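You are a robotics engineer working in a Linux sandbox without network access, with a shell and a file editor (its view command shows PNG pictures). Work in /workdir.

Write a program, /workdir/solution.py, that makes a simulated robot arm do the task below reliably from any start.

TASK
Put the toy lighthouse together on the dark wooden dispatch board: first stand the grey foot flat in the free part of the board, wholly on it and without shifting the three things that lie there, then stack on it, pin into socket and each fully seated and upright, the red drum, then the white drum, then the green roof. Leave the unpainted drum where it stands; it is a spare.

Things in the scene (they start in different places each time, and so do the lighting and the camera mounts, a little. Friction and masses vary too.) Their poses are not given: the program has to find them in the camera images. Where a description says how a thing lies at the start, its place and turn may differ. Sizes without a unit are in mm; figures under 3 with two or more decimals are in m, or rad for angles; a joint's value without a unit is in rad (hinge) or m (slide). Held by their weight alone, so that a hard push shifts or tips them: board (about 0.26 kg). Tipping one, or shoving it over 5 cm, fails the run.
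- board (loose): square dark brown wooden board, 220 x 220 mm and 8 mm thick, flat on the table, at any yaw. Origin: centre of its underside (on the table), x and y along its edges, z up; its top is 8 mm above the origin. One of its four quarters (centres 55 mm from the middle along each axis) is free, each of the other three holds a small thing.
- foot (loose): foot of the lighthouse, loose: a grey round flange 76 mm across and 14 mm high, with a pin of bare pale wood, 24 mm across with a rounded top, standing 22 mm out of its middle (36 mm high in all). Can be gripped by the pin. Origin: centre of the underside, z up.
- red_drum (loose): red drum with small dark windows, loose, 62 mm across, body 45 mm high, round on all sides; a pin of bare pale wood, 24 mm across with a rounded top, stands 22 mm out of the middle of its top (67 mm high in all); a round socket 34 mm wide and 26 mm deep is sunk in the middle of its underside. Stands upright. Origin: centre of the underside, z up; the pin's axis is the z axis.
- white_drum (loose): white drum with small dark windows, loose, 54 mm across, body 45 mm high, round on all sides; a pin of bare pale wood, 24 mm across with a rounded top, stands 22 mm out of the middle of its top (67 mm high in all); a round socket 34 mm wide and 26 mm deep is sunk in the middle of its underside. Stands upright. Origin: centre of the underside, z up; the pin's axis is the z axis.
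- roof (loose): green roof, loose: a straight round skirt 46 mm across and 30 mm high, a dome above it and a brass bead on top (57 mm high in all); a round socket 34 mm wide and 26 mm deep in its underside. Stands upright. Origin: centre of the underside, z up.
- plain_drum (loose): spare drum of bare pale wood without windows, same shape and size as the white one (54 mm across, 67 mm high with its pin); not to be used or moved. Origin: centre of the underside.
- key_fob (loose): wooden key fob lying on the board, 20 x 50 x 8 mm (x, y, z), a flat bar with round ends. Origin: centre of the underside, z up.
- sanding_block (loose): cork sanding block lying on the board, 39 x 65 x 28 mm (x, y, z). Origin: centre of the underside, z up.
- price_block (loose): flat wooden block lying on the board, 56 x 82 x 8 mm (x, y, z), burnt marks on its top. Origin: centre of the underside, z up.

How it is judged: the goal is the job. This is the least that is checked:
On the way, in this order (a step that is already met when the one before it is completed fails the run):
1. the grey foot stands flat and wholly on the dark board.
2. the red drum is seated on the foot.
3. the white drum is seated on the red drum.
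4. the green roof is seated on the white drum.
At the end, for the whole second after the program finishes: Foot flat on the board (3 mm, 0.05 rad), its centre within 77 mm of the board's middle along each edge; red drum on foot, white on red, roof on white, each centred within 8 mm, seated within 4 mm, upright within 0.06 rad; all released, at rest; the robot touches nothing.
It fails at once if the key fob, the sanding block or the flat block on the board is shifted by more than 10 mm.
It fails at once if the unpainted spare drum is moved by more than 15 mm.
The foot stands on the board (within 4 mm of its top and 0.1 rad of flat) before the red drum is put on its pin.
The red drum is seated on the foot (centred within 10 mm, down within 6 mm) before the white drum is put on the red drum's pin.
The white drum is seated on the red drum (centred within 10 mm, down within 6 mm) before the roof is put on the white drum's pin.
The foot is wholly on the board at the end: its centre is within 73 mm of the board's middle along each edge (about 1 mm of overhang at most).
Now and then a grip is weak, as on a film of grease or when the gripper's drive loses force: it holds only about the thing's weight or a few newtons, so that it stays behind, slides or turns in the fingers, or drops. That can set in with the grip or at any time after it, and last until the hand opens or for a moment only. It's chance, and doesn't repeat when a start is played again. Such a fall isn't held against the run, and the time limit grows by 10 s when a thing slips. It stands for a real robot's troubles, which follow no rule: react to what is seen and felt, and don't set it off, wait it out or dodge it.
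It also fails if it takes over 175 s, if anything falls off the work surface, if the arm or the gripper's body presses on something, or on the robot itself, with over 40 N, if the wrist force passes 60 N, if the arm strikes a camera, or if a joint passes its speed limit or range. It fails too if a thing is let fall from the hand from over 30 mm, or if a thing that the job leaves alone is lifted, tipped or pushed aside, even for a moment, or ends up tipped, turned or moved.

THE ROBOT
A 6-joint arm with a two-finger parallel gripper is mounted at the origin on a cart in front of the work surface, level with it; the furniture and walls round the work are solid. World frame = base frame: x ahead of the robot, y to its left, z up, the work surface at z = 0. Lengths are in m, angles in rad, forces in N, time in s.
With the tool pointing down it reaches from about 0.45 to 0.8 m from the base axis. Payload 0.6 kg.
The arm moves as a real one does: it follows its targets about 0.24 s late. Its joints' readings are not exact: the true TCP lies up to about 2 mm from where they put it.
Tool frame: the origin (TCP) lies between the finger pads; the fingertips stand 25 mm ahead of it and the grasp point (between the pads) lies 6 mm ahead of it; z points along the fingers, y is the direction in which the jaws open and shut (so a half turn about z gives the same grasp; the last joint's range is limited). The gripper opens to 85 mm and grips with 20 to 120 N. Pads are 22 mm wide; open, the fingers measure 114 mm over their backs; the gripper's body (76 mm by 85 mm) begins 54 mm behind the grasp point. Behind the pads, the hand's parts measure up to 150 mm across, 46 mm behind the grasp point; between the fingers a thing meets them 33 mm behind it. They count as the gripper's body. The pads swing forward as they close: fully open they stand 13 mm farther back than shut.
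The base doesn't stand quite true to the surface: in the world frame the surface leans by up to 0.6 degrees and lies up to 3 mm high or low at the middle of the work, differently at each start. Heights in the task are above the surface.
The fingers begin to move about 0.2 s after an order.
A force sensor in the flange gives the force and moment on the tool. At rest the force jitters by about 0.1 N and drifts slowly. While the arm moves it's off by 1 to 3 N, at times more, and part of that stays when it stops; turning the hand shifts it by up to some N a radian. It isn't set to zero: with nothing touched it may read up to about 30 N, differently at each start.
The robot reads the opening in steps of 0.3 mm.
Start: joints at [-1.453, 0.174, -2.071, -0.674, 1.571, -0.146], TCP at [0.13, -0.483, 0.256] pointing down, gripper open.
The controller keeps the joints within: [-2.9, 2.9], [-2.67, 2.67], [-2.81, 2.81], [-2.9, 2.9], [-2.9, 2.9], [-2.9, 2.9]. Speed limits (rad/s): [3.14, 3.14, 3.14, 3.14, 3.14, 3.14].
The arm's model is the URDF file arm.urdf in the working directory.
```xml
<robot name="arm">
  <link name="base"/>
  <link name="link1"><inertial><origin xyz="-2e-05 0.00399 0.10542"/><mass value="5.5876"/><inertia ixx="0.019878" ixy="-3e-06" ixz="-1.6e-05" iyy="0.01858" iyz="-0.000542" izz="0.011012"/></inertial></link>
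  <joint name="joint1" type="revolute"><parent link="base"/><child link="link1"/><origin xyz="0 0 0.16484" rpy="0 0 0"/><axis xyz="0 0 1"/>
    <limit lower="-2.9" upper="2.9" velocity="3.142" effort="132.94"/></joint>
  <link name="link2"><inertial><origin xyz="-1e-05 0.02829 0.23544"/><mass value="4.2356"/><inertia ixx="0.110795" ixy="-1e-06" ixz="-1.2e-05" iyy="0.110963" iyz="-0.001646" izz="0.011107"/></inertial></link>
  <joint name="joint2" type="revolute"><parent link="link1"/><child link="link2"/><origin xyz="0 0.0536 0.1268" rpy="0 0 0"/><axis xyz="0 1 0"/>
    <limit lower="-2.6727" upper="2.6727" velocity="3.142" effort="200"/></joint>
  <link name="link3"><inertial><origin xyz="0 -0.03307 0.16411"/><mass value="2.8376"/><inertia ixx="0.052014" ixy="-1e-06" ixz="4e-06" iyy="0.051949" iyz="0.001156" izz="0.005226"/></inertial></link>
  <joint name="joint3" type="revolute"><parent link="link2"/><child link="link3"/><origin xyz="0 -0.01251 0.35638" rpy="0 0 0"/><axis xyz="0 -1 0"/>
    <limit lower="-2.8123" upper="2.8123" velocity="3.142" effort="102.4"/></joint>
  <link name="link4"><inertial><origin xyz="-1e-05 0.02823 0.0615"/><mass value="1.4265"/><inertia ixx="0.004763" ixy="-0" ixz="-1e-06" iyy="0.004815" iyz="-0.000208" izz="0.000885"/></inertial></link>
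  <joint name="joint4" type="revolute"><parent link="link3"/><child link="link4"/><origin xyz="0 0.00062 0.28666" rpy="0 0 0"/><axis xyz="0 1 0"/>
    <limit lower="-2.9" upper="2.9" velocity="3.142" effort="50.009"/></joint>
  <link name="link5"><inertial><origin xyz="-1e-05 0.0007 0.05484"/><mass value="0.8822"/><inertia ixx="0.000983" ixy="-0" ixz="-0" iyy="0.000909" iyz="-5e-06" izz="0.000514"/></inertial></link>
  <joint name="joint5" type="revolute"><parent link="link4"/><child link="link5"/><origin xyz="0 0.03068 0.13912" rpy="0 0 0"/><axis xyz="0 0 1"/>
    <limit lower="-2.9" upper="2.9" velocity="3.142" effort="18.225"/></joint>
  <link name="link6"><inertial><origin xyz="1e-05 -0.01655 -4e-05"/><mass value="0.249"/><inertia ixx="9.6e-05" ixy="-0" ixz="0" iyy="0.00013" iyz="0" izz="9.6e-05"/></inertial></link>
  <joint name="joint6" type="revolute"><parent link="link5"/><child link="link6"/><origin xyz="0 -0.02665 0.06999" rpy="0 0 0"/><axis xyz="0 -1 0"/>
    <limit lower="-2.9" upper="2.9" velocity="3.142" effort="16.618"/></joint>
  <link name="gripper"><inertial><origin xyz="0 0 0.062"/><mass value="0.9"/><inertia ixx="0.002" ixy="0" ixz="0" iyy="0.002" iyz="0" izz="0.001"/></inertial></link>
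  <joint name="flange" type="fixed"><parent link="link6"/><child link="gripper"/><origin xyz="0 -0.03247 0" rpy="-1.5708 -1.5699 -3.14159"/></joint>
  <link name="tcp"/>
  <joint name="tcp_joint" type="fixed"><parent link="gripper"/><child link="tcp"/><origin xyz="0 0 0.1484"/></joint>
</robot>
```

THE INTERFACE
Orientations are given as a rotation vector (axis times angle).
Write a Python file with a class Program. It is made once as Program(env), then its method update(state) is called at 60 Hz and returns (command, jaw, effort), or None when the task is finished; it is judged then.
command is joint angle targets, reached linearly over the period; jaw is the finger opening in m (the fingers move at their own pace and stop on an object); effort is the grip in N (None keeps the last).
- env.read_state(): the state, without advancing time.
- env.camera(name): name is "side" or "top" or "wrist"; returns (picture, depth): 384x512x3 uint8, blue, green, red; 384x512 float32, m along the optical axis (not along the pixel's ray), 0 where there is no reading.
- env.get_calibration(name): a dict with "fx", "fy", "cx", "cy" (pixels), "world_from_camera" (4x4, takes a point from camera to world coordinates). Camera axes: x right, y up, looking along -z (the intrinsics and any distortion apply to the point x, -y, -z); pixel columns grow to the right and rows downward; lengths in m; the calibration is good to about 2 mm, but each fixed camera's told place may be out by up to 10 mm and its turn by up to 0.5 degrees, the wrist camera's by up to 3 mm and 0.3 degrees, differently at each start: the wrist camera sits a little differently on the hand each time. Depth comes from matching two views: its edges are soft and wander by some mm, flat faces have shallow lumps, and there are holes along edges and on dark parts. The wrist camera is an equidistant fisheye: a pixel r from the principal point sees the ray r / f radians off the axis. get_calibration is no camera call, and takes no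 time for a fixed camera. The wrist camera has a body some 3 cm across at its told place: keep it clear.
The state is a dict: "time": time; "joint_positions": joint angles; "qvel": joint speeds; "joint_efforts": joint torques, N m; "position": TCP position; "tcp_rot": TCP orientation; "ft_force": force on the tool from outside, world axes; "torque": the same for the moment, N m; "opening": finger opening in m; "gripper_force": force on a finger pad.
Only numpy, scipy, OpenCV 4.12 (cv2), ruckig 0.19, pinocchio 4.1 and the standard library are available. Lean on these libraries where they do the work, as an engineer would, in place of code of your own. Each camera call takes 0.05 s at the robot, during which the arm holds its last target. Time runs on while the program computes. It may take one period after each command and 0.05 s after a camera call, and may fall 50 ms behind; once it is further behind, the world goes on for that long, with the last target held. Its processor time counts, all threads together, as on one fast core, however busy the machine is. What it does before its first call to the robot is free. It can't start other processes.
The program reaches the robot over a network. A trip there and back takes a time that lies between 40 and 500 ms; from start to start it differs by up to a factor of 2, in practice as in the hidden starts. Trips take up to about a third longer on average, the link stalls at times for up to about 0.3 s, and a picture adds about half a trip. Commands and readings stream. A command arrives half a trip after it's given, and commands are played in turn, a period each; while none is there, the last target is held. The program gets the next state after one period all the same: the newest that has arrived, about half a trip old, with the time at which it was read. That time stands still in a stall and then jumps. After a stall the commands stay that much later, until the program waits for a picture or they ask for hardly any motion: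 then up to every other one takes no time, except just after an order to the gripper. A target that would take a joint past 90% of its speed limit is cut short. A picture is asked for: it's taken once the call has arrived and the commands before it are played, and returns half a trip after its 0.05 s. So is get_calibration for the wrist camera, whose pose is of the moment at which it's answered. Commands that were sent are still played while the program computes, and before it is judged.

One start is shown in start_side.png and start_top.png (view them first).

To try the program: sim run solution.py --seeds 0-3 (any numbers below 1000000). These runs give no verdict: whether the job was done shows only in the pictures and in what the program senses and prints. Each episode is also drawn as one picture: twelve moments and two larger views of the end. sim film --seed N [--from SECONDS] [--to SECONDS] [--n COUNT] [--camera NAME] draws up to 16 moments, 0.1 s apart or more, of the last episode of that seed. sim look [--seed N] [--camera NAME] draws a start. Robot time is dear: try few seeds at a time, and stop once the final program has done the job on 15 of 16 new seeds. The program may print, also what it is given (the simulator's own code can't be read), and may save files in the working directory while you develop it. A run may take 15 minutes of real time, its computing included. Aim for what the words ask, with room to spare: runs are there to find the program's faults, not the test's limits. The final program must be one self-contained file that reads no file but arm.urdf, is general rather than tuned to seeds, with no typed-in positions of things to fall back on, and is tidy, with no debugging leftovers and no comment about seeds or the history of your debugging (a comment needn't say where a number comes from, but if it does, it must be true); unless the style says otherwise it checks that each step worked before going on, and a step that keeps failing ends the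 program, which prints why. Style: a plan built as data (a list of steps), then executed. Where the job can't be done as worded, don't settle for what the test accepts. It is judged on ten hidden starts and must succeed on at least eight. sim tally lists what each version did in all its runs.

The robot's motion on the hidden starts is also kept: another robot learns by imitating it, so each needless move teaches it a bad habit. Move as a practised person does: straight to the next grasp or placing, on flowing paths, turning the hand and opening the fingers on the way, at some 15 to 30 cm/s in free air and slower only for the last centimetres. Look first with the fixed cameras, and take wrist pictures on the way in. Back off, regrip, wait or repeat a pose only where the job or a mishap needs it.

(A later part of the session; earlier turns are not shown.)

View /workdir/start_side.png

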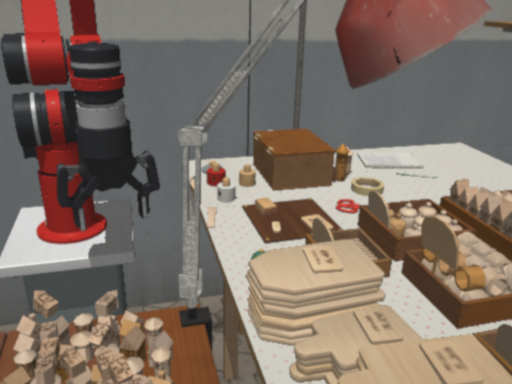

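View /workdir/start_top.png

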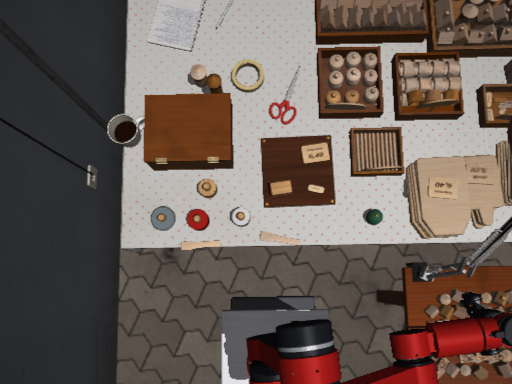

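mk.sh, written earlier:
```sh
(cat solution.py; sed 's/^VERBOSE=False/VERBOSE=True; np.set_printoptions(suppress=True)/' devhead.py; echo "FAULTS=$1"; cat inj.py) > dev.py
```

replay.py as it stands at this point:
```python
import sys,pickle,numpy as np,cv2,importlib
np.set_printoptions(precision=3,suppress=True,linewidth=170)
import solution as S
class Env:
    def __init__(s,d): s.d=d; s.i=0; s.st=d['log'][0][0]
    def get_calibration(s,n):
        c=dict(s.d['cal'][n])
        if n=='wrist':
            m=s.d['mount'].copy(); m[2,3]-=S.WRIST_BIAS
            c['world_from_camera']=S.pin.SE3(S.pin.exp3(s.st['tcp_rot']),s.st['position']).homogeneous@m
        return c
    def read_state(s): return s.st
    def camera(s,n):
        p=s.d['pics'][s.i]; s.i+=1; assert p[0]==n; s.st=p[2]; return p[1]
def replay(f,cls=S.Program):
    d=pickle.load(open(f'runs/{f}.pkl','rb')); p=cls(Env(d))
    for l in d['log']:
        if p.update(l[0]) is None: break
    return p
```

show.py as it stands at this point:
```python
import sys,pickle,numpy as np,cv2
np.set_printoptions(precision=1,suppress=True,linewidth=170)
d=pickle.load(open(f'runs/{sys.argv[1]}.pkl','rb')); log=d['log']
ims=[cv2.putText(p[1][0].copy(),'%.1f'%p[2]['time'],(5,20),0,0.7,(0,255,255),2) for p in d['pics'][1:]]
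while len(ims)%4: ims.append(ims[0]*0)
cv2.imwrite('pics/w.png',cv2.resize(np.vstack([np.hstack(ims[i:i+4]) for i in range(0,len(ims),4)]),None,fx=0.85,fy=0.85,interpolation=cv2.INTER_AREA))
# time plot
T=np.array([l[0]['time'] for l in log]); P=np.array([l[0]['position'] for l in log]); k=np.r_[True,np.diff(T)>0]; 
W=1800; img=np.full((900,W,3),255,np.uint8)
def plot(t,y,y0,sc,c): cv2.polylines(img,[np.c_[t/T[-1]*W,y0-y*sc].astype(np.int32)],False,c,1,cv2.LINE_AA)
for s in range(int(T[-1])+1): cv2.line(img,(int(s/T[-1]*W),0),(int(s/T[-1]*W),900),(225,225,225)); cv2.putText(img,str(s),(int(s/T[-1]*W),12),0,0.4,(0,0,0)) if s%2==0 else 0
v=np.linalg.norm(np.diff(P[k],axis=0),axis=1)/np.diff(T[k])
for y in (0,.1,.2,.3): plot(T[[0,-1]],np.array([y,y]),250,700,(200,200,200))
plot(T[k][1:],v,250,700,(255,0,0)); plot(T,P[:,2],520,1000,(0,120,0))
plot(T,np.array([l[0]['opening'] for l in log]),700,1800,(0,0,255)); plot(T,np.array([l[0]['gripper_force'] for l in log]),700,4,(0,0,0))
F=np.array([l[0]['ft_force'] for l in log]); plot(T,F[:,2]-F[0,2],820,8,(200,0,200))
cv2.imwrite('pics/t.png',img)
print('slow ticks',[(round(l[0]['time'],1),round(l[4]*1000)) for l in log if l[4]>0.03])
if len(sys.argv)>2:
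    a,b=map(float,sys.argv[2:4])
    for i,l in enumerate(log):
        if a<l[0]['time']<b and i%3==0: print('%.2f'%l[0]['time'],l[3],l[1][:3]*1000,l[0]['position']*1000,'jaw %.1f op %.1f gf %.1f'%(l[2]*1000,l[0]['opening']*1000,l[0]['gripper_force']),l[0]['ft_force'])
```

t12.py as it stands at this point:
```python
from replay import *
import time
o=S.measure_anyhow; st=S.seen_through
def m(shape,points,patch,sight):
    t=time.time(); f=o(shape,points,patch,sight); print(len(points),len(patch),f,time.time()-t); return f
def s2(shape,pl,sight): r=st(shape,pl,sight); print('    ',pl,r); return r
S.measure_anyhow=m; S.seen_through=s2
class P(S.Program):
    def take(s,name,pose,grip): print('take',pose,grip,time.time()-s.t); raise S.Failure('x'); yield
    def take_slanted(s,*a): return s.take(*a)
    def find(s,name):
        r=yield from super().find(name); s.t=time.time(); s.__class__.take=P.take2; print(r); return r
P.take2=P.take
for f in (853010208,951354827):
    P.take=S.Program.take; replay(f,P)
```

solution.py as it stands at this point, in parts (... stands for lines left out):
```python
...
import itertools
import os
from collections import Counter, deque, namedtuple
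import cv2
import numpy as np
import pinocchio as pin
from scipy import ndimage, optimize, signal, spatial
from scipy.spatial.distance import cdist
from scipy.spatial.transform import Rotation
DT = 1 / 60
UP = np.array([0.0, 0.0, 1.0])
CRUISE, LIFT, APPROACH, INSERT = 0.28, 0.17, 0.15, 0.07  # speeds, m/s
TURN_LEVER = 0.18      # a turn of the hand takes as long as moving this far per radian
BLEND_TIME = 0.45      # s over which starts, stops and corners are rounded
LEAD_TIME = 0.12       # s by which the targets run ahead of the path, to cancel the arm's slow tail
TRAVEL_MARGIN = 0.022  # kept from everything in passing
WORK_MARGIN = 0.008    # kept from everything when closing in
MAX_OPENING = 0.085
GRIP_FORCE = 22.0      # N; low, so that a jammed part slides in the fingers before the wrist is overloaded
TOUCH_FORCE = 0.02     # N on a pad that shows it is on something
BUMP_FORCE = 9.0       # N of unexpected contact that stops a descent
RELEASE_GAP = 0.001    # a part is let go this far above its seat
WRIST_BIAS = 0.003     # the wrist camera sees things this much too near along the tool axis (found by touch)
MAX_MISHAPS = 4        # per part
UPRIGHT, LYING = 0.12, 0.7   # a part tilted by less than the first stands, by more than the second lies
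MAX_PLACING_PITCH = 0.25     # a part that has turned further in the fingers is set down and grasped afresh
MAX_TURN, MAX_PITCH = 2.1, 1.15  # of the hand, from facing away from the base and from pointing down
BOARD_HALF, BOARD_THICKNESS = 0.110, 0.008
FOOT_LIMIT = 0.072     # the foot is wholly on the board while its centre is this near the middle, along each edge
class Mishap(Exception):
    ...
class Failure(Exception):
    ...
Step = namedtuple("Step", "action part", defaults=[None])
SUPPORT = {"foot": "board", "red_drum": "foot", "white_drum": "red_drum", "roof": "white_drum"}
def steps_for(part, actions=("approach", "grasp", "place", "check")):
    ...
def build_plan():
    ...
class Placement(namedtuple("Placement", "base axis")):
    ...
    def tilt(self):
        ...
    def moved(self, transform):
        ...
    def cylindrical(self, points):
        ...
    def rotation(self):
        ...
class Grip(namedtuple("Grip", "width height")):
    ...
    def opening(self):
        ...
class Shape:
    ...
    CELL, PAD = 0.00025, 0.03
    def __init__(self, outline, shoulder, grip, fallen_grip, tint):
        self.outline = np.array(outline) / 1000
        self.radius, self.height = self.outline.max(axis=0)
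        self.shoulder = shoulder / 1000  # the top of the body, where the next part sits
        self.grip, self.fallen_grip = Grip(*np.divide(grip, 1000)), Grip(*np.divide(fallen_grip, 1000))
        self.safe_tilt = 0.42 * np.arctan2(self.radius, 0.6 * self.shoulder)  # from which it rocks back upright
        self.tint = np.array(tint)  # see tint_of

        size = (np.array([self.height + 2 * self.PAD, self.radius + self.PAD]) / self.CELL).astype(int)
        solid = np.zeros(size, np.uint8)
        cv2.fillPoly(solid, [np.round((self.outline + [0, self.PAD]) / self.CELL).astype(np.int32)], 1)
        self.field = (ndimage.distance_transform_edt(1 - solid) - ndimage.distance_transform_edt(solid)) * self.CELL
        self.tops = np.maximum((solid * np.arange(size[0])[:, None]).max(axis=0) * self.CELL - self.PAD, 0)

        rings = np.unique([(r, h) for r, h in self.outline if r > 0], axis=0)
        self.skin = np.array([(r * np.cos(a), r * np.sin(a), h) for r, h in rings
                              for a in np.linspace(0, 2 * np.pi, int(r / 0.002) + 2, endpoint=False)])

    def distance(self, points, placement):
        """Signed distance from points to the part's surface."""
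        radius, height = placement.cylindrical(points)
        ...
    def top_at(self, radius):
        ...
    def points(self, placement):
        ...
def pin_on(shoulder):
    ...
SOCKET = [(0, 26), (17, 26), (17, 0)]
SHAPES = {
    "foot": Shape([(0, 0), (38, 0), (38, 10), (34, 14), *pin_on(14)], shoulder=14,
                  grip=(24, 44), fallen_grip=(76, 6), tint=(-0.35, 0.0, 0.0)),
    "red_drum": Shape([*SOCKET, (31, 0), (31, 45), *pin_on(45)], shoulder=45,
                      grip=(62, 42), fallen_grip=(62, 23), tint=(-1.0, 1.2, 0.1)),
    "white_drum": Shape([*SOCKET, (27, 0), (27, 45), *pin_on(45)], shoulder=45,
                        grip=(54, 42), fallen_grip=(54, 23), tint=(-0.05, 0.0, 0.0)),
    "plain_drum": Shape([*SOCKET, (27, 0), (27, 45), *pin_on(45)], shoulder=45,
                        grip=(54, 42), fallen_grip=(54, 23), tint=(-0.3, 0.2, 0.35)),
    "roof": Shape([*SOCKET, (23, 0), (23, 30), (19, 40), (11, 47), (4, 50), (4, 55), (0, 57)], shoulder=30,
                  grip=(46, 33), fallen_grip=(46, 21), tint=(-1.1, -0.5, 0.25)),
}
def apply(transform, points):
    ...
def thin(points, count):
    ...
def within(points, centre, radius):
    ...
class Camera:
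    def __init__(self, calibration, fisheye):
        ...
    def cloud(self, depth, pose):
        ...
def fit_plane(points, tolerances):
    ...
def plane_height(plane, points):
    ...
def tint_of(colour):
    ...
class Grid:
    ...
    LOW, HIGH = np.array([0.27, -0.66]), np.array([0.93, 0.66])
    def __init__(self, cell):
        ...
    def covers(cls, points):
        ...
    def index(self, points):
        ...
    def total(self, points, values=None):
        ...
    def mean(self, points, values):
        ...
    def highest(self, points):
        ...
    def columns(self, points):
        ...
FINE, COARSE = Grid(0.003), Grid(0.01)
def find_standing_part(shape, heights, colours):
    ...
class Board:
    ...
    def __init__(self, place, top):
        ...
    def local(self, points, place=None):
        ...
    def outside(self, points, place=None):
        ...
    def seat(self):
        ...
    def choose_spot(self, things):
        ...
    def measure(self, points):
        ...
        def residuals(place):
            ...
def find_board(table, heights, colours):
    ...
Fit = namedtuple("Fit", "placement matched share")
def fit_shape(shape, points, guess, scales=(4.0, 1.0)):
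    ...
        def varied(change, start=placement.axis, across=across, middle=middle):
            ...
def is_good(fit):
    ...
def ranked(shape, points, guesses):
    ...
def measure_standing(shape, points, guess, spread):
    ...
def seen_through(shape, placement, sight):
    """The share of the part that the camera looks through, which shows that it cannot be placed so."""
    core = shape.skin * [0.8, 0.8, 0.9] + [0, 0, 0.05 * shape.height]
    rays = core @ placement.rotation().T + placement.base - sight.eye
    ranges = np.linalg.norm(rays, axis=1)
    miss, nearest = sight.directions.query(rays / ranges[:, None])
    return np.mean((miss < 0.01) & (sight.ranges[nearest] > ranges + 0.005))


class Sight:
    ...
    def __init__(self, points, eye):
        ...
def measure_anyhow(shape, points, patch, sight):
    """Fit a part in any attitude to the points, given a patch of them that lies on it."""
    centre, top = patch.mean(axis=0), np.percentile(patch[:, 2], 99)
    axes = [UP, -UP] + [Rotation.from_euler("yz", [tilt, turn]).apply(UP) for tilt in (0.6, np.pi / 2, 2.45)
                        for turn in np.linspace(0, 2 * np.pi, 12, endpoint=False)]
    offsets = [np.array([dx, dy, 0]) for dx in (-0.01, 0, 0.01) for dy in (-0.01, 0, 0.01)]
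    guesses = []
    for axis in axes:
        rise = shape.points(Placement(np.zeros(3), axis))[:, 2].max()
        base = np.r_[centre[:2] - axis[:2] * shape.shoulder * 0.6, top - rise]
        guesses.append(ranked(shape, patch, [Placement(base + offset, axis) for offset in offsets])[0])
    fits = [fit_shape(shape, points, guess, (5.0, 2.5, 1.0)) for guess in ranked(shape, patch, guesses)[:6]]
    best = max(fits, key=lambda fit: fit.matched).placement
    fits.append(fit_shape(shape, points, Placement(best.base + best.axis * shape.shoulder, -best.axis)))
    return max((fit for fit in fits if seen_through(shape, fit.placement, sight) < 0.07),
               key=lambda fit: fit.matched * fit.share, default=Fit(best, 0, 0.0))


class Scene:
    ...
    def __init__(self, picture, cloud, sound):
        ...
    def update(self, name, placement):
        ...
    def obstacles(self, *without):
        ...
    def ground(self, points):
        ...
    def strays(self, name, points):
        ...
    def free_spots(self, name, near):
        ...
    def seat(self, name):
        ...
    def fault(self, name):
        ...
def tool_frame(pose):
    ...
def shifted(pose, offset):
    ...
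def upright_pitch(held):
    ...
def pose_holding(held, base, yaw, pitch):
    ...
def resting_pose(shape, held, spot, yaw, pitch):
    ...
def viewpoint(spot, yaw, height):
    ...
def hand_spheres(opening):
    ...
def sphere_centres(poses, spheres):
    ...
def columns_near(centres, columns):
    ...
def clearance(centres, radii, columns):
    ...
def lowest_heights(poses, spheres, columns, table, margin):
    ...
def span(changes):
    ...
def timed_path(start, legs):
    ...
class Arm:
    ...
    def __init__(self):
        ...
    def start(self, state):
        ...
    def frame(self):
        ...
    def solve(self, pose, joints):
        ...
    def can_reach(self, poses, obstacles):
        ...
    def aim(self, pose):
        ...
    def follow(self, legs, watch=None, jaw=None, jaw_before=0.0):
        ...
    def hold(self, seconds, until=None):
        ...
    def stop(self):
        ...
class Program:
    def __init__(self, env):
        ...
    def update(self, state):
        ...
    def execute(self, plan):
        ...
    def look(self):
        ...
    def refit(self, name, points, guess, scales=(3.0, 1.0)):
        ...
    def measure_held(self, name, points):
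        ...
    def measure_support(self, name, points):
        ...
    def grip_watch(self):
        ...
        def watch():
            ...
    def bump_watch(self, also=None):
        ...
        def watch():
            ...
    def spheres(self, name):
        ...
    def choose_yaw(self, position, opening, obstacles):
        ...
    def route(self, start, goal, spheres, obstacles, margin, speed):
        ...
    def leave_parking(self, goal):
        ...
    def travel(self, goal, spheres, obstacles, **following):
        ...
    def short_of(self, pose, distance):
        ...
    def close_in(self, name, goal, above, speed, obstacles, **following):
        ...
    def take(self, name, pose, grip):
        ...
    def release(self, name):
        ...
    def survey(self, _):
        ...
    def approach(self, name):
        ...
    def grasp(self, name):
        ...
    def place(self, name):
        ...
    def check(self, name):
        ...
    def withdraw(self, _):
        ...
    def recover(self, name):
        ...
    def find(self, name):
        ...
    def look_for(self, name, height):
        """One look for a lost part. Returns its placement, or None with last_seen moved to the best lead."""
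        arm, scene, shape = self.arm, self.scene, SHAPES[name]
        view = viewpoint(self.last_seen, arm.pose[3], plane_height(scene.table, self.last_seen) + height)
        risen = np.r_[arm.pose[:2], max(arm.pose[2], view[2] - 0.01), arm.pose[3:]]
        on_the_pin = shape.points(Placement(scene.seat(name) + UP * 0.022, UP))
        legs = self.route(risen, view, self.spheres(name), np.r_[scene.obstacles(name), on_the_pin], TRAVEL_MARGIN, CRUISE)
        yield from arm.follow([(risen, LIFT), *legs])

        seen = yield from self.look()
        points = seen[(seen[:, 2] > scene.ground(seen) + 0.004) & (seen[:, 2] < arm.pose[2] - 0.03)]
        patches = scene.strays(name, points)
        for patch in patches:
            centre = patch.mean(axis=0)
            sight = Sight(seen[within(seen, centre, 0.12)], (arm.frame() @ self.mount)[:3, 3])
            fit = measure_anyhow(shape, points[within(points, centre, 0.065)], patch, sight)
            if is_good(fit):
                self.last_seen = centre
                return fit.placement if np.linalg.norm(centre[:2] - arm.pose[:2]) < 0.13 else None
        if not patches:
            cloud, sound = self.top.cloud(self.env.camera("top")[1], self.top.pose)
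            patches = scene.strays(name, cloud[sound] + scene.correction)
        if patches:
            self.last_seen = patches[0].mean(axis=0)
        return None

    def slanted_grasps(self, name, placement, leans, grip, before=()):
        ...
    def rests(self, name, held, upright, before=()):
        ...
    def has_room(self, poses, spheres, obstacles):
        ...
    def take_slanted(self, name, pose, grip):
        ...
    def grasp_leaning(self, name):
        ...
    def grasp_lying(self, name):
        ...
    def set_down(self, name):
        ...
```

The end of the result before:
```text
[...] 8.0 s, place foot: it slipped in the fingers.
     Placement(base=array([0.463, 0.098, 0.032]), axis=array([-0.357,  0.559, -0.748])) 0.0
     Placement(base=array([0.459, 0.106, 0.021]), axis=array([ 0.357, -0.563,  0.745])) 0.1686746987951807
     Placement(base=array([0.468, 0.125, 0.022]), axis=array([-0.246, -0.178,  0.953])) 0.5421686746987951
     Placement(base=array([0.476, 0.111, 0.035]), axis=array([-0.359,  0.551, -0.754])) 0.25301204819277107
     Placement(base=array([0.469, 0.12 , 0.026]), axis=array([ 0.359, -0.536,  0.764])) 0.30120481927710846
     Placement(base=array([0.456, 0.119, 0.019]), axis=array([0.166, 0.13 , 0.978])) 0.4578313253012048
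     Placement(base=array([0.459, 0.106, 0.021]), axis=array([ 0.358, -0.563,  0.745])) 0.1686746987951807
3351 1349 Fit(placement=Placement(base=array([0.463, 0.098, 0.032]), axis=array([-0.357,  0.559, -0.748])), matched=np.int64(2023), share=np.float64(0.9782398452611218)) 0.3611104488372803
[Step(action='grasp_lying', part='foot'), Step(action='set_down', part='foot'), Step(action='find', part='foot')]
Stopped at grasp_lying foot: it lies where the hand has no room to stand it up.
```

```bash
cd /workdir; sed -i "s/for l in d\['log'\]:/for l in d['log']+d['log'][-1:]*200:/" replay.py; python3 t12.py | head -12 | cut -c1-200; sh mk.sh "{'foot':('open',60,6),'white_drum':('open',40,5),'roof':('aim',np.array([0.011,0,0]))}"; sed -i 's/if VERBOSE: print(.   fit/if 0: print(\x27   fit/' dev.py; sim run dev.py --seeds 2-4
```

```text
6.0 s, place foot: it slipped in the fingers.
     Placement(base=array([ 0.469, -0.16 ,  0.004]), axis=array([ 0.005, -0.006,  1.   ])) 0.0
     Placement(base=array([ 0.472, -0.16 ,  0.002]), axis=array([0.961, 0.135, 0.241])) 0.0963855421686747
     Placement(base=array([ 0.47 , -0.159,  0.002]), axis=array([0.499, 0.826, 0.262])) 0.08433734939759036
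     Placement(base=array([ 0.467, -0.16 ,  0.011]), axis=array([ 0.099, -0.304,  0.948])) 0.3493975903614458
     Placement(base=array([ 0.471, -0.156, -0.003]), axis=array([0.063, 0.797, 0.6  ])) 0.012048192771084338
     Placement(base=array([ 0.467, -0.16 ,  0.011]), axis=array([ 0.083, -0.307,  0.948])) 0.3253012048192771
     Placement(base=array([ 0.468, -0.161,  0.018]), axis=array([ 0.001,  0.008, -1.   ])) 0.0
6013 5247 Fit(placement=Placement(base=array([ 0.469, -0.16 ,  0.004]), axis=array([ 0.005, -0.006,  1.   ])), matched=np.int64(5478), share=np.float64(0.9895231213872833)) 0.5127730369567871
[Step(action='grasp', part='foot'), Step(action='place', part='foot'), Step(action='check', part='foot')]
take [ 0.469 -0.161  0.048 -0.513  0.   ] Grip(width=np.float64(0.024), height=np.float64(0.044)) 0.009366750717163086
Stopped at grasp foot: x.
seed 2: ran (49.82 s, 0.63 s of it while the program computed)
  peaks (forces smoothed over 0.04 s; joint_speed as a share of its limit): {'wrist_N': 32.65, 'joint_speed': 0.54}
  printed:
    0.18 survey None [ 0.129 -0.478  0.248 -1.308  0.02 ]
    0.60 approach foot [ 0.129 -0.478  0.248 -1.308  0.02 ]
    3.21 grasp foot [ 0.403 -0.248  0.118 -0.513  0.   ]
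    4.47 place foot [ 0.409 -0.236  0.041 -0.513  0.   ]
      INJECT foot ('open', 60, 6) 5.4917
    6.0 s, place foot: it slipped in the fingers.
    6.28 recover foot [ 0.478 -0.157  0.095 -0.513  0.   ]
    6.49 find foot [ 0.478 -0.157  0.095 -0.513  0.   ]
    7.53 grasp_leaning foot [ 0.456 -0.145  0.138 -0.513  0.   ]
    10.20 place foot [ 0.452 -0.174  0.047  0.625 -0.219]
    12.58 check foot [ 0.52  -0.164  0.049  0.625  0.   ]
    12.88 approach red_drum [ 0.52  -0.164  0.049  0.625  0.   ]
    15.72 grasp red_drum [0.418 0.366 0.119 0.625 0.   ]
    17.03 place red_drum [0.414 0.376 0.043 0.625 0.   ]
    21.45 check red_drum [ 0.521 -0.164  0.062  0.625  0.   ]
    21.73 approach white_drum [ 0.521 -0.164  0.062  0.625  0.   ]
    24.48 grasp white_drum [0.519 0.329 0.118 0.442 0.   ]
    25.94 place white_drum [0.518 0.353 0.043 0.442 0.   ]
      INJECT white_drum ('open', 40, 5) 26.5833
    27.1 s, place white_drum: it slipped in the fingers.
    27.50 recover white_drum [0.51  0.186 0.133 0.442 0.   ]
    27.70 find white_drum [0.51  0.186 0.133 0.442 0.   ]
    28.86 grasp white_drum [0.494 0.304 0.141 0.442 0.   ]
    32.98 place white_drum [0.508 0.286 0.042 2.613 0.   ]
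    37.17 check white_drum [ 0.523 -0.163  0.108  1.794  0.   ]
    37.48 approach roof [ 0.523 -0.163  0.108  1.794  0.   ]
    39.40 grasp roof [0.466 0.064 0.107 1.794 0.   ]
    40.83 place roof [0.461 0.09  0.031 1.794 0.   ]
      INJECT aim
    43.6 s, place roof: the hand met something.
    43.80 recover roof [ 0.535 -0.164  0.167  1.794  0.   ]
    44.39 place roof [ 0.535 -0.164  0.167  1.794  0.   ]
    46.88 check roof [ 0.523 -0.163  0.142  1.794  0.054]
    47.22 withdraw None [ 0.523 -0.163  0.142  1.794  0.054]
    The lighthouse is built.
    saved 571928776 foot on board [-55.7 -55.9] offsets [[0.2, 0.3, 0.3], [3.0, 0.1, 0.1], [-0.1, -0.1, -0.2], [0.7, 0.4, 0.7]]
seed 3: ran (30.44 s, 1.04 s of it while the program computed)
  peaks (forces smoothed over 0.04 s; joint_speed as a share of its limit): {'wrist_N': 3.48, 'joint_speed': 0.36}
  printed:
    0.05 survey None [ 0.129 -0.478  0.251 -1.308  0.014]
    0.48 approach foot [ 0.129 -0.478  0.251 -1.308  0.014]
    3.04 grasp foot [ 0.377 -0.235  0.124 -0.513  0.   ]
    4.44 place foot [ 0.395 -0.209  0.041 -0.513  0.   ]
      INJECT foot ('open', 60, 6) 5.4083
    5.8 s, place foot: it slipped in the fingers.
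    6.11 recover foot [ 0.522 -0.002  0.109 -0.513  0.   ]
    6.30 find foot [ 0.522 -0.002  0.109 -0.513  0.   ]
    7.32 grasp foot [ 0.478 -0.024  0.137 -0.513  0.   ]
    9.17 place foot [ 0.525 -0.004  0.05  -0.157  0.   ]
    11.52 check foot [ 0.558 -0.002  0.052 -0.157  0.   ]
    11.85 approach red_drum [ 0.558 -0.002  0.052 -0.157  0.   ]
    13.33 grasp red_drum [ 0.436  0.08   0.113 -0.157  0.   ]
    14.68 place red_drum [ 0.42   0.09   0.04  -0.157  0.   ]
    17.82 check red_drum [ 0.56  -0.001  0.065 -0.157  0.   ]
    18.17 approach white_drum [ 0.56  -0.001  0.065 -0.157  0.   ]
    20.27 grasp white_drum [ 0.429  0.294  0.114 -0.157  0.   ]
    21.65 place white_drum [ 0.416  0.312  0.04  -0.157  0.   ]
      INJECT white_drum ('open', 40, 5) 22.275
    22.6 s, place white_drum: it slipped in the fingers.
    23.08 recover white_drum [ 0.482  0.131  0.139 -0.157  0.   ]
    23.28 find white_drum [ 0.482  0.131  0.139 -0.157  0.   ]
    Stopped at find white_drum: it cannot be found.
    saved 574707442 foot on board [55.4 54.2] offsets [[1.1, 0.9, -0.1], [0.0, -0.3, 0.1], [-143.7, 314.3, -67.7], [15.0, -99.0, -44.4]]
seed 4: ran (45.57 s, 0.68 s of it while the program computed)
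  peaks (forces smoothed over 0.04 s; joint_speed as a share of its limit): {'wrist_N': 32.08, 'joint_speed': 0.37}
  printed:
    0.14 survey None [ 0.129 -0.478  0.248 -1.308  0.021]
    0.57 approach foot [ 0.129 -0.478  0.248 -1.308  0.021]
    3.30 grasp foot [ 0.434 -0.308  0.118 -0.584  0.   ]
    4.79 place foot [ 0.468 -0.3    0.046 -0.584  0.   ]
      INJECT foot ('open', 60, 6) 5.8
    6.4 s, place foot: it slipped in the fingers.
    6.69 recover foot [ 0.514 -0.156  0.085 -0.584  0.   ]
    6.89 find foot [ 0.514 -0.156  0.085 -0.584  0.   ]
    7.99 grasp foot [ 0.493 -0.142  0.141 -0.584  0.   ]
    9.54 place foot [ 0.513 -0.154  0.052 -0.584  0.   ]
    11.84 check foot [ 0.543 -0.151  0.053 -0.584  0.   ]
    12.13 approach red_drum [ 0.543 -0.151  0.053 -0.584  0.   ]
    14.35 grasp red_drum [0.52  0.12  0.118 0.714 0.   ]
    15.72 place red_drum [0.513 0.14  0.042 0.716 0.   ]
    19.11 check red_drum [ 0.544 -0.149  0.066  0.716  0.   ]
    19.43 approach white_drum [ 0.544 -0.149  0.066  0.716  0.   ]
    21.72 grasp white_drum [0.483 0.213 0.118 0.716 0.   ]
    23.08 place white_drum [0.476 0.234 0.042 0.716 0.   ]
      INJECT white_drum ('open', 40, 5) 23.7333
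    24.1 s, place white_drum: it slipped in the fingers.
    24.52 recover white_drum [0.498 0.031 0.116 0.716 0.   ]
    24.69 find white_drum [0.498 0.031 0.116 0.716 0.   ]
    25.81 grasp white_drum [0.469 0.108 0.14  0.716 0.   ]
    27.46 place white_drum [0.482 0.094 0.042 0.716 0.   ]
    30.73 check white_drum [ 0.544 -0.149  0.111  0.716  0.   ]
    31.01 approach roof [ 0.544 -0.149  0.111  0.716  0.   ]
    33.81 grasp roof [0.487 0.358 0.108 0.716 0.   ]
    35.29 place roof [0.486 0.376 0.033 0.716 0.   ]
      INJECT aim
    39.3 s, place roof: the hand met something.
    39.58 recover roof [ 0.555 -0.148  0.171  0.716  0.   ]
    40.09 place roof [ 0.555 -0.148  0.171  0.716  0.   ]
    42.68 check roof [ 0.541 -0.151  0.146  0.716 -0.18 ]
    42.97 withdraw None [ 0.541 -0.151  0.146  0.716 -0.18 ]
    The lighthouse is built.
    saved 415970693 foot on board [-55.  -55.1] offsets [[0.4, 1.3, 0.1], [0.1, 0.4, 0.6], [-1.9, -0.7, -0.2], [0.5, -1.3, 0.2]]
seed 2 drawn, picture: /workdir/pics/film_35_2.png
seed 3 drawn, picture: /workdir/pics/film_35_3.png
seed 4 drawn, picture: /workdir/pics/film_35_4.png
3 run
```

```bash
cd /workdir; python3 - <<'E'
import pickle,cv2,numpy as np
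a=pickle.load(open('runs/574707442.pkl','rb'))
ps=[p for p in a['pics'] if p[2]['time']>22.6]; print([(p[0],p[2]['time'],p[2]['position'].round(3)) for p in ps])
ims=[p[1][0] for p in ps]
while len(ims)%3: ims.append(ims[0]*0)
cv2.imwrite('pics/w.png',np.vstack([np.hstack(ims[i:i+3]) for i in range(0,len(ims),3)]))
E
sed -i 's/for f in (853010208,951354827)/for f in map(int,sys.argv[1:])/' t12.py; python3 t12.py 574707442 | cut -c1-220
```

View /workdir/pics/w.png

```text
[('wrist', 24.4583, array([0.424, 0.229, 0.139])), ('wrist', 25.9917, array([0.5  , 0.081, 0.14 ])), ('wrist', 27.525, array([0.507, 0.069, 0.25 ])), ('wrist', 28.8333, array([0.507, 0.066, 0.141]))]
5.8 s, place foot: it slipped in the fingers.
     Placement(base=array([ 0.525, -0.003,  0.006]), axis=array([-0.009, -0.011,  1.   ])) 0.0
     Placement(base=array([ 0.523, -0.002,  0.013]), axis=array([-0.1  , -0.303,  0.948])) 0.37349397590361444
     Placement(base=array([ 0.523, -0.002,  0.013]), axis=array([0.161, 0.253, 0.954])) 0.3614457831325301
     Placement(base=array([ 0.525, -0.   ,  0.027]), axis=array([-0.26 , -0.158, -0.953])) 0.1927710843373494
     Placement(base=array([ 0.524, -0.001,  0.013]), axis=array([-0.208, -0.228,  0.951])) 0.3614457831325301
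     Placement(base=array([ 0.527, -0.002,  0.004]), axis=array([0.824, 0.493, 0.281])) 0.12048192771084337
     Placement(base=array([ 0.524, -0.002,  0.02 ]), axis=array([ 0.011,  0.004, -1.   ])) 0.0
6788 5716 Fit(placement=Placement(base=array([ 0.525, -0.003,  0.006]), axis=array([-0.009, -0.011,  1.   ])), matched=np.int64(5954), share=np.float64(0.9862514493953951)) 0.2968127727508545
[Step(action='grasp', part='foot'), Step(action='place', part='foot'), Step(action='check', part='foot')]
take [ 0.525 -0.004  0.05  -0.157  0.   ] Grip(width=np.float64(0.024), height=np.float64(0.044)) 0.009477853775024414
Stopped at grasp foot: x.
```

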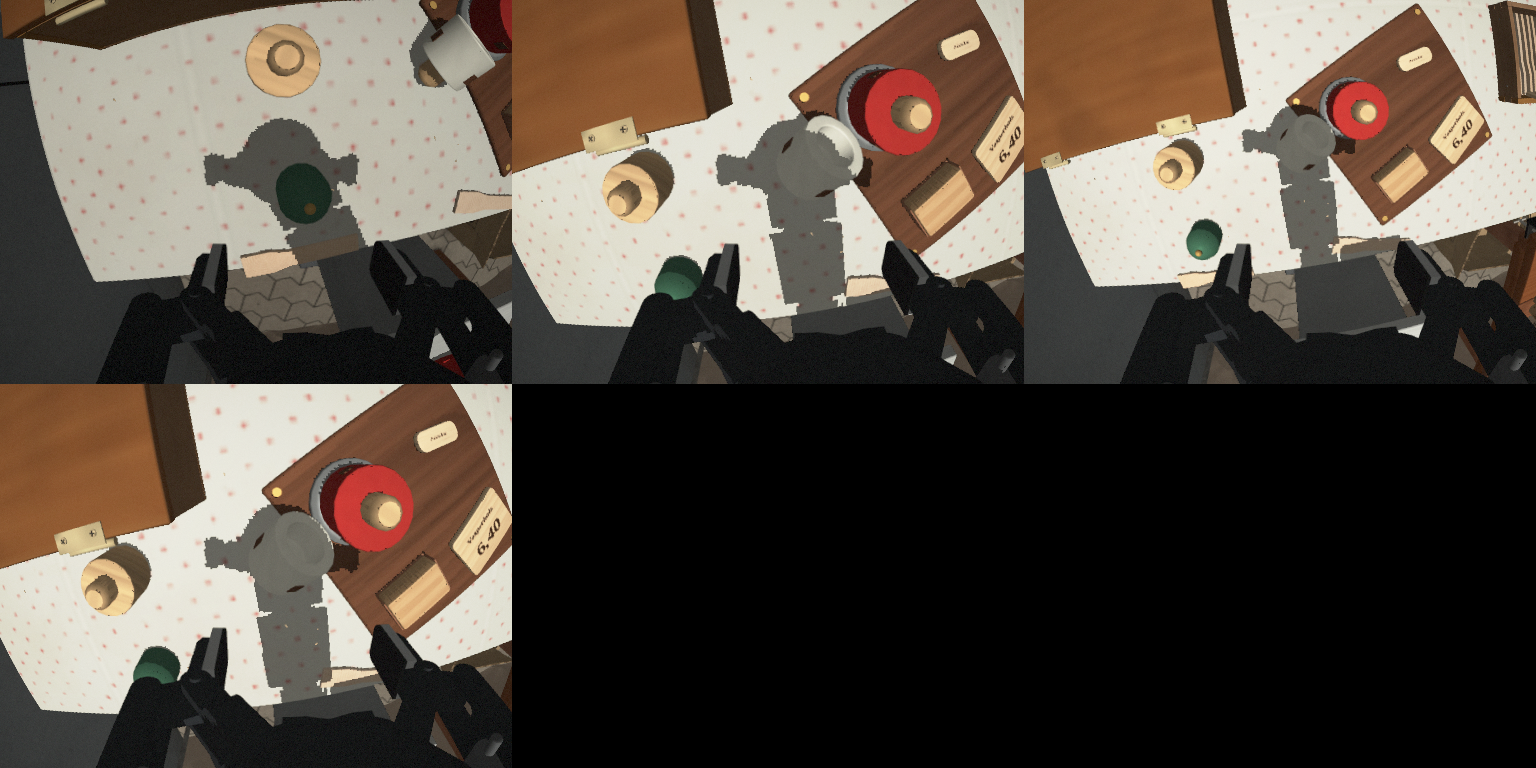

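```bash
cd /workdir; python3 - <<'E'
exec(open('ed.py').read())
rep('''    core = shape.skin * [0.8, 0.8, 0.9] + [0, 0, 0.05 * shape.height]
    rays = core @ placement''','''    rays = shape.core @ placement''')
rep('''endpoint=False)])

    def distance(''','''endpoint=False)])
        lattice = np.mgrid[-0.042:0.043:0.006, -0.042:0.043:0.006, 0.003:0.07:0.006].reshape(3, -1).T
        self.core = lattice[self.distance(lattice, Placement(np.zeros(3), UP)) < -0.0025]

    def distance(''')
rep("sight) < 0.07)","sight) < 0.04)")
rep('''            fit = measure_anyhow(shape, points[within(points, centre, 0.065)], patch, sight)
''','''            around = points[within(points, centre, 0.065)]
            for other in scene.parts.keys() - {name}:
                around = around[SHAPES[other].distance(around, scene.parts[other]) > 0.003]
            fit = measure_anyhow(shape, around, patch, sight)
''')
save()
E
sed -i "s/r=yield from super().find(name); s.t=time.time(); s.__class__.take=P.take2/r=yield from super().find(name); s.t=time.time(); s.__class__.take=P.take2 if r and r[0].action!='grasp' else S.Program.take/" t12.py;  python3 t12.py 574707442 951354827| cut -c1-220
```

```text
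5.8 s, place foot: it slipped in the fingers.
     Placement(base=array([ 0.525, -0.003,  0.006]), axis=array([-0.009, -0.011,  1.   ])) 0.0
     Placement(base=array([ 0.523, -0.002,  0.013]), axis=array([-0.1  , -0.303,  0.948])) 0.188
     Placement(base=array([ 0.523, -0.002,  0.013]), axis=array([0.161, 0.253, 0.954])) 0.192
     Placement(base=array([ 0.525, -0.   ,  0.027]), axis=array([-0.26 , -0.158, -0.953])) 0.248
     Placement(base=array([ 0.524, -0.001,  0.013]), axis=array([-0.208, -0.228,  0.951])) 0.176
     Placement(base=array([ 0.527, -0.002,  0.004]), axis=array([0.824, 0.493, 0.281])) 0.056
     Placement(base=array([ 0.524, -0.002,  0.02 ]), axis=array([ 0.011,  0.004, -1.   ])) 0.008
6788 5716 Fit(placement=Placement(base=array([ 0.525, -0.003,  0.006]), axis=array([-0.009, -0.011,  1.   ])), matched=np.int64(5954), share=np.float64(0.9862514493953951)) 0.5642647743225098
[Step(action='grasp', part='foot'), Step(action='place', part='foot'), Step(action='check', part='foot')]
22.6 s, place white_drum: it slipped in the fingers.
     Placement(base=array([0.529, 0.063, 0.029]), axis=array([-0.043,  0.777,  0.628])) 0.7125984251968503
     Placement(base=array([0.509, 0.063, 0.01 ]), axis=array([ 0.69 , -0.021,  0.724])) 0.07480314960629922
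     Placement(base=array([0.525, 0.083, 0.047]), axis=array([ 0.329, -0.572, -0.752])) 0.1889763779527559
     Placement(base=array([0.523, 0.062, 0.033]), axis=array([0.232, 0.86 , 0.455])) 0.7244094488188977
     Placement(base=array([0.525, 0.085, 0.05 ]), axis=array([ 0.098, -0.507, -0.856])) 0.23228346456692914
     Placement(base=array([0.538, 0.059, 0.05 ]), axis=array([-0.241,  0.615, -0.751])) 0.3543307086614173
     Placement(base=array([0.528, 0.103, 0.062]), axis=array([ 0.   , -0.748, -0.664])) 0.4094488188976378
3119 3010 Fit(placement=Placement(base=array([0.529, 0.063, 0.029]), axis=array([-0.043,  0.777,  0.628])), matched=0, share=0.0) 0.6536257266998291
     Placement(base=array([0.541, 0.048, 0.048]), axis=array([-0.54 ,  0.54 , -0.645])) 0.0
     Placement(base=array([0.541, 0.048, 0.048]), axis=array([-0.541,  0.54 , -0.645])) 0.0
     Placement(base=array([0.543, 0.034, 0.049]), axis=array([-0.34 ,  0.861, -0.379])) 0.15748031496062992
     Placement(base=array([0.541, 0.048, 0.048]), axis=array([-0.54 ,  0.54 , -0.645])) 0.0
     Placement(base=array([0.524, 0.066, 0.012]), axis=array([ 0.18 , -0.259,  0.949])) 0.22440944881889763
     Placement(base=array([0.541, 0.048, 0.048]), axis=array([-0.541,  0.54 , -0.645])) 0.0
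     Placement(base=array([0.516, 0.072, 0.018]), axis=array([ 0.545, -0.545,  0.638])) 0.2204724409448819
4346 3876 Fit(placement=Placement(base=array([0.541, 0.048, 0.048]), axis=array([-0.54 ,  0.54 , -0.645])), matched=np.int64(4329), share=np.float64(0.9963176064441888)) 0.5602085590362549
[Step(action='grasp_lying', part='white_drum'), Step(action='set_down', part='white_drum'), Step(action='find', part='white_drum')]
take [ 0.528  0.06   0.039 -0.785  0.   ] Grip(width=np.float64(0.054), height=np.float64(0.023)) 0.5519483089447021
Stopped at grasp_lying white_drum: x.
8.0 s, place foot: it slipped in the fingers.
     Placement(base=array([0.463, 0.098, 0.032]), axis=array([-0.358,  0.559, -0.748])) 0.0
     Placement(base=array([0.459, 0.106, 0.021]), axis=array([ 0.357, -0.564,  0.745])) 0.116
     Placement(base=array([0.456, 0.118, 0.019]), axis=array([0.11 , 0.114, 0.987])) 0.424
     Placement(base=array([0.463, 0.098, 0.032]), axis=array([-0.358,  0.559, -0.748])) 0.0
     Placement(base=array([0.459, 0.106, 0.021]), axis=array([ 0.357, -0.564,  0.745])) 0.116
     Placement(base=array([0.456, 0.119, 0.019]), axis=array([0.149, 0.119, 0.982])) 0.416
     Placement(base=array([0.459, 0.106, 0.021]), axis=array([ 0.357, -0.564,  0.745])) 0.116
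1976 1349 Fit(placement=Placement(base=array([0.463, 0.098, 0.032]), axis=array([-0.358,  0.559, -0.748])), matched=np.int64(1901), share=np.float64(0.9844640082858622)) 0.602686882019043
[Step(action='grasp_lying', part='foot'), Step(action='set_down', part='foot'), Step(action='find', part='foot')]
Stopped at grasp_lying foot: it lies where the hand has no room to stand it up.
```

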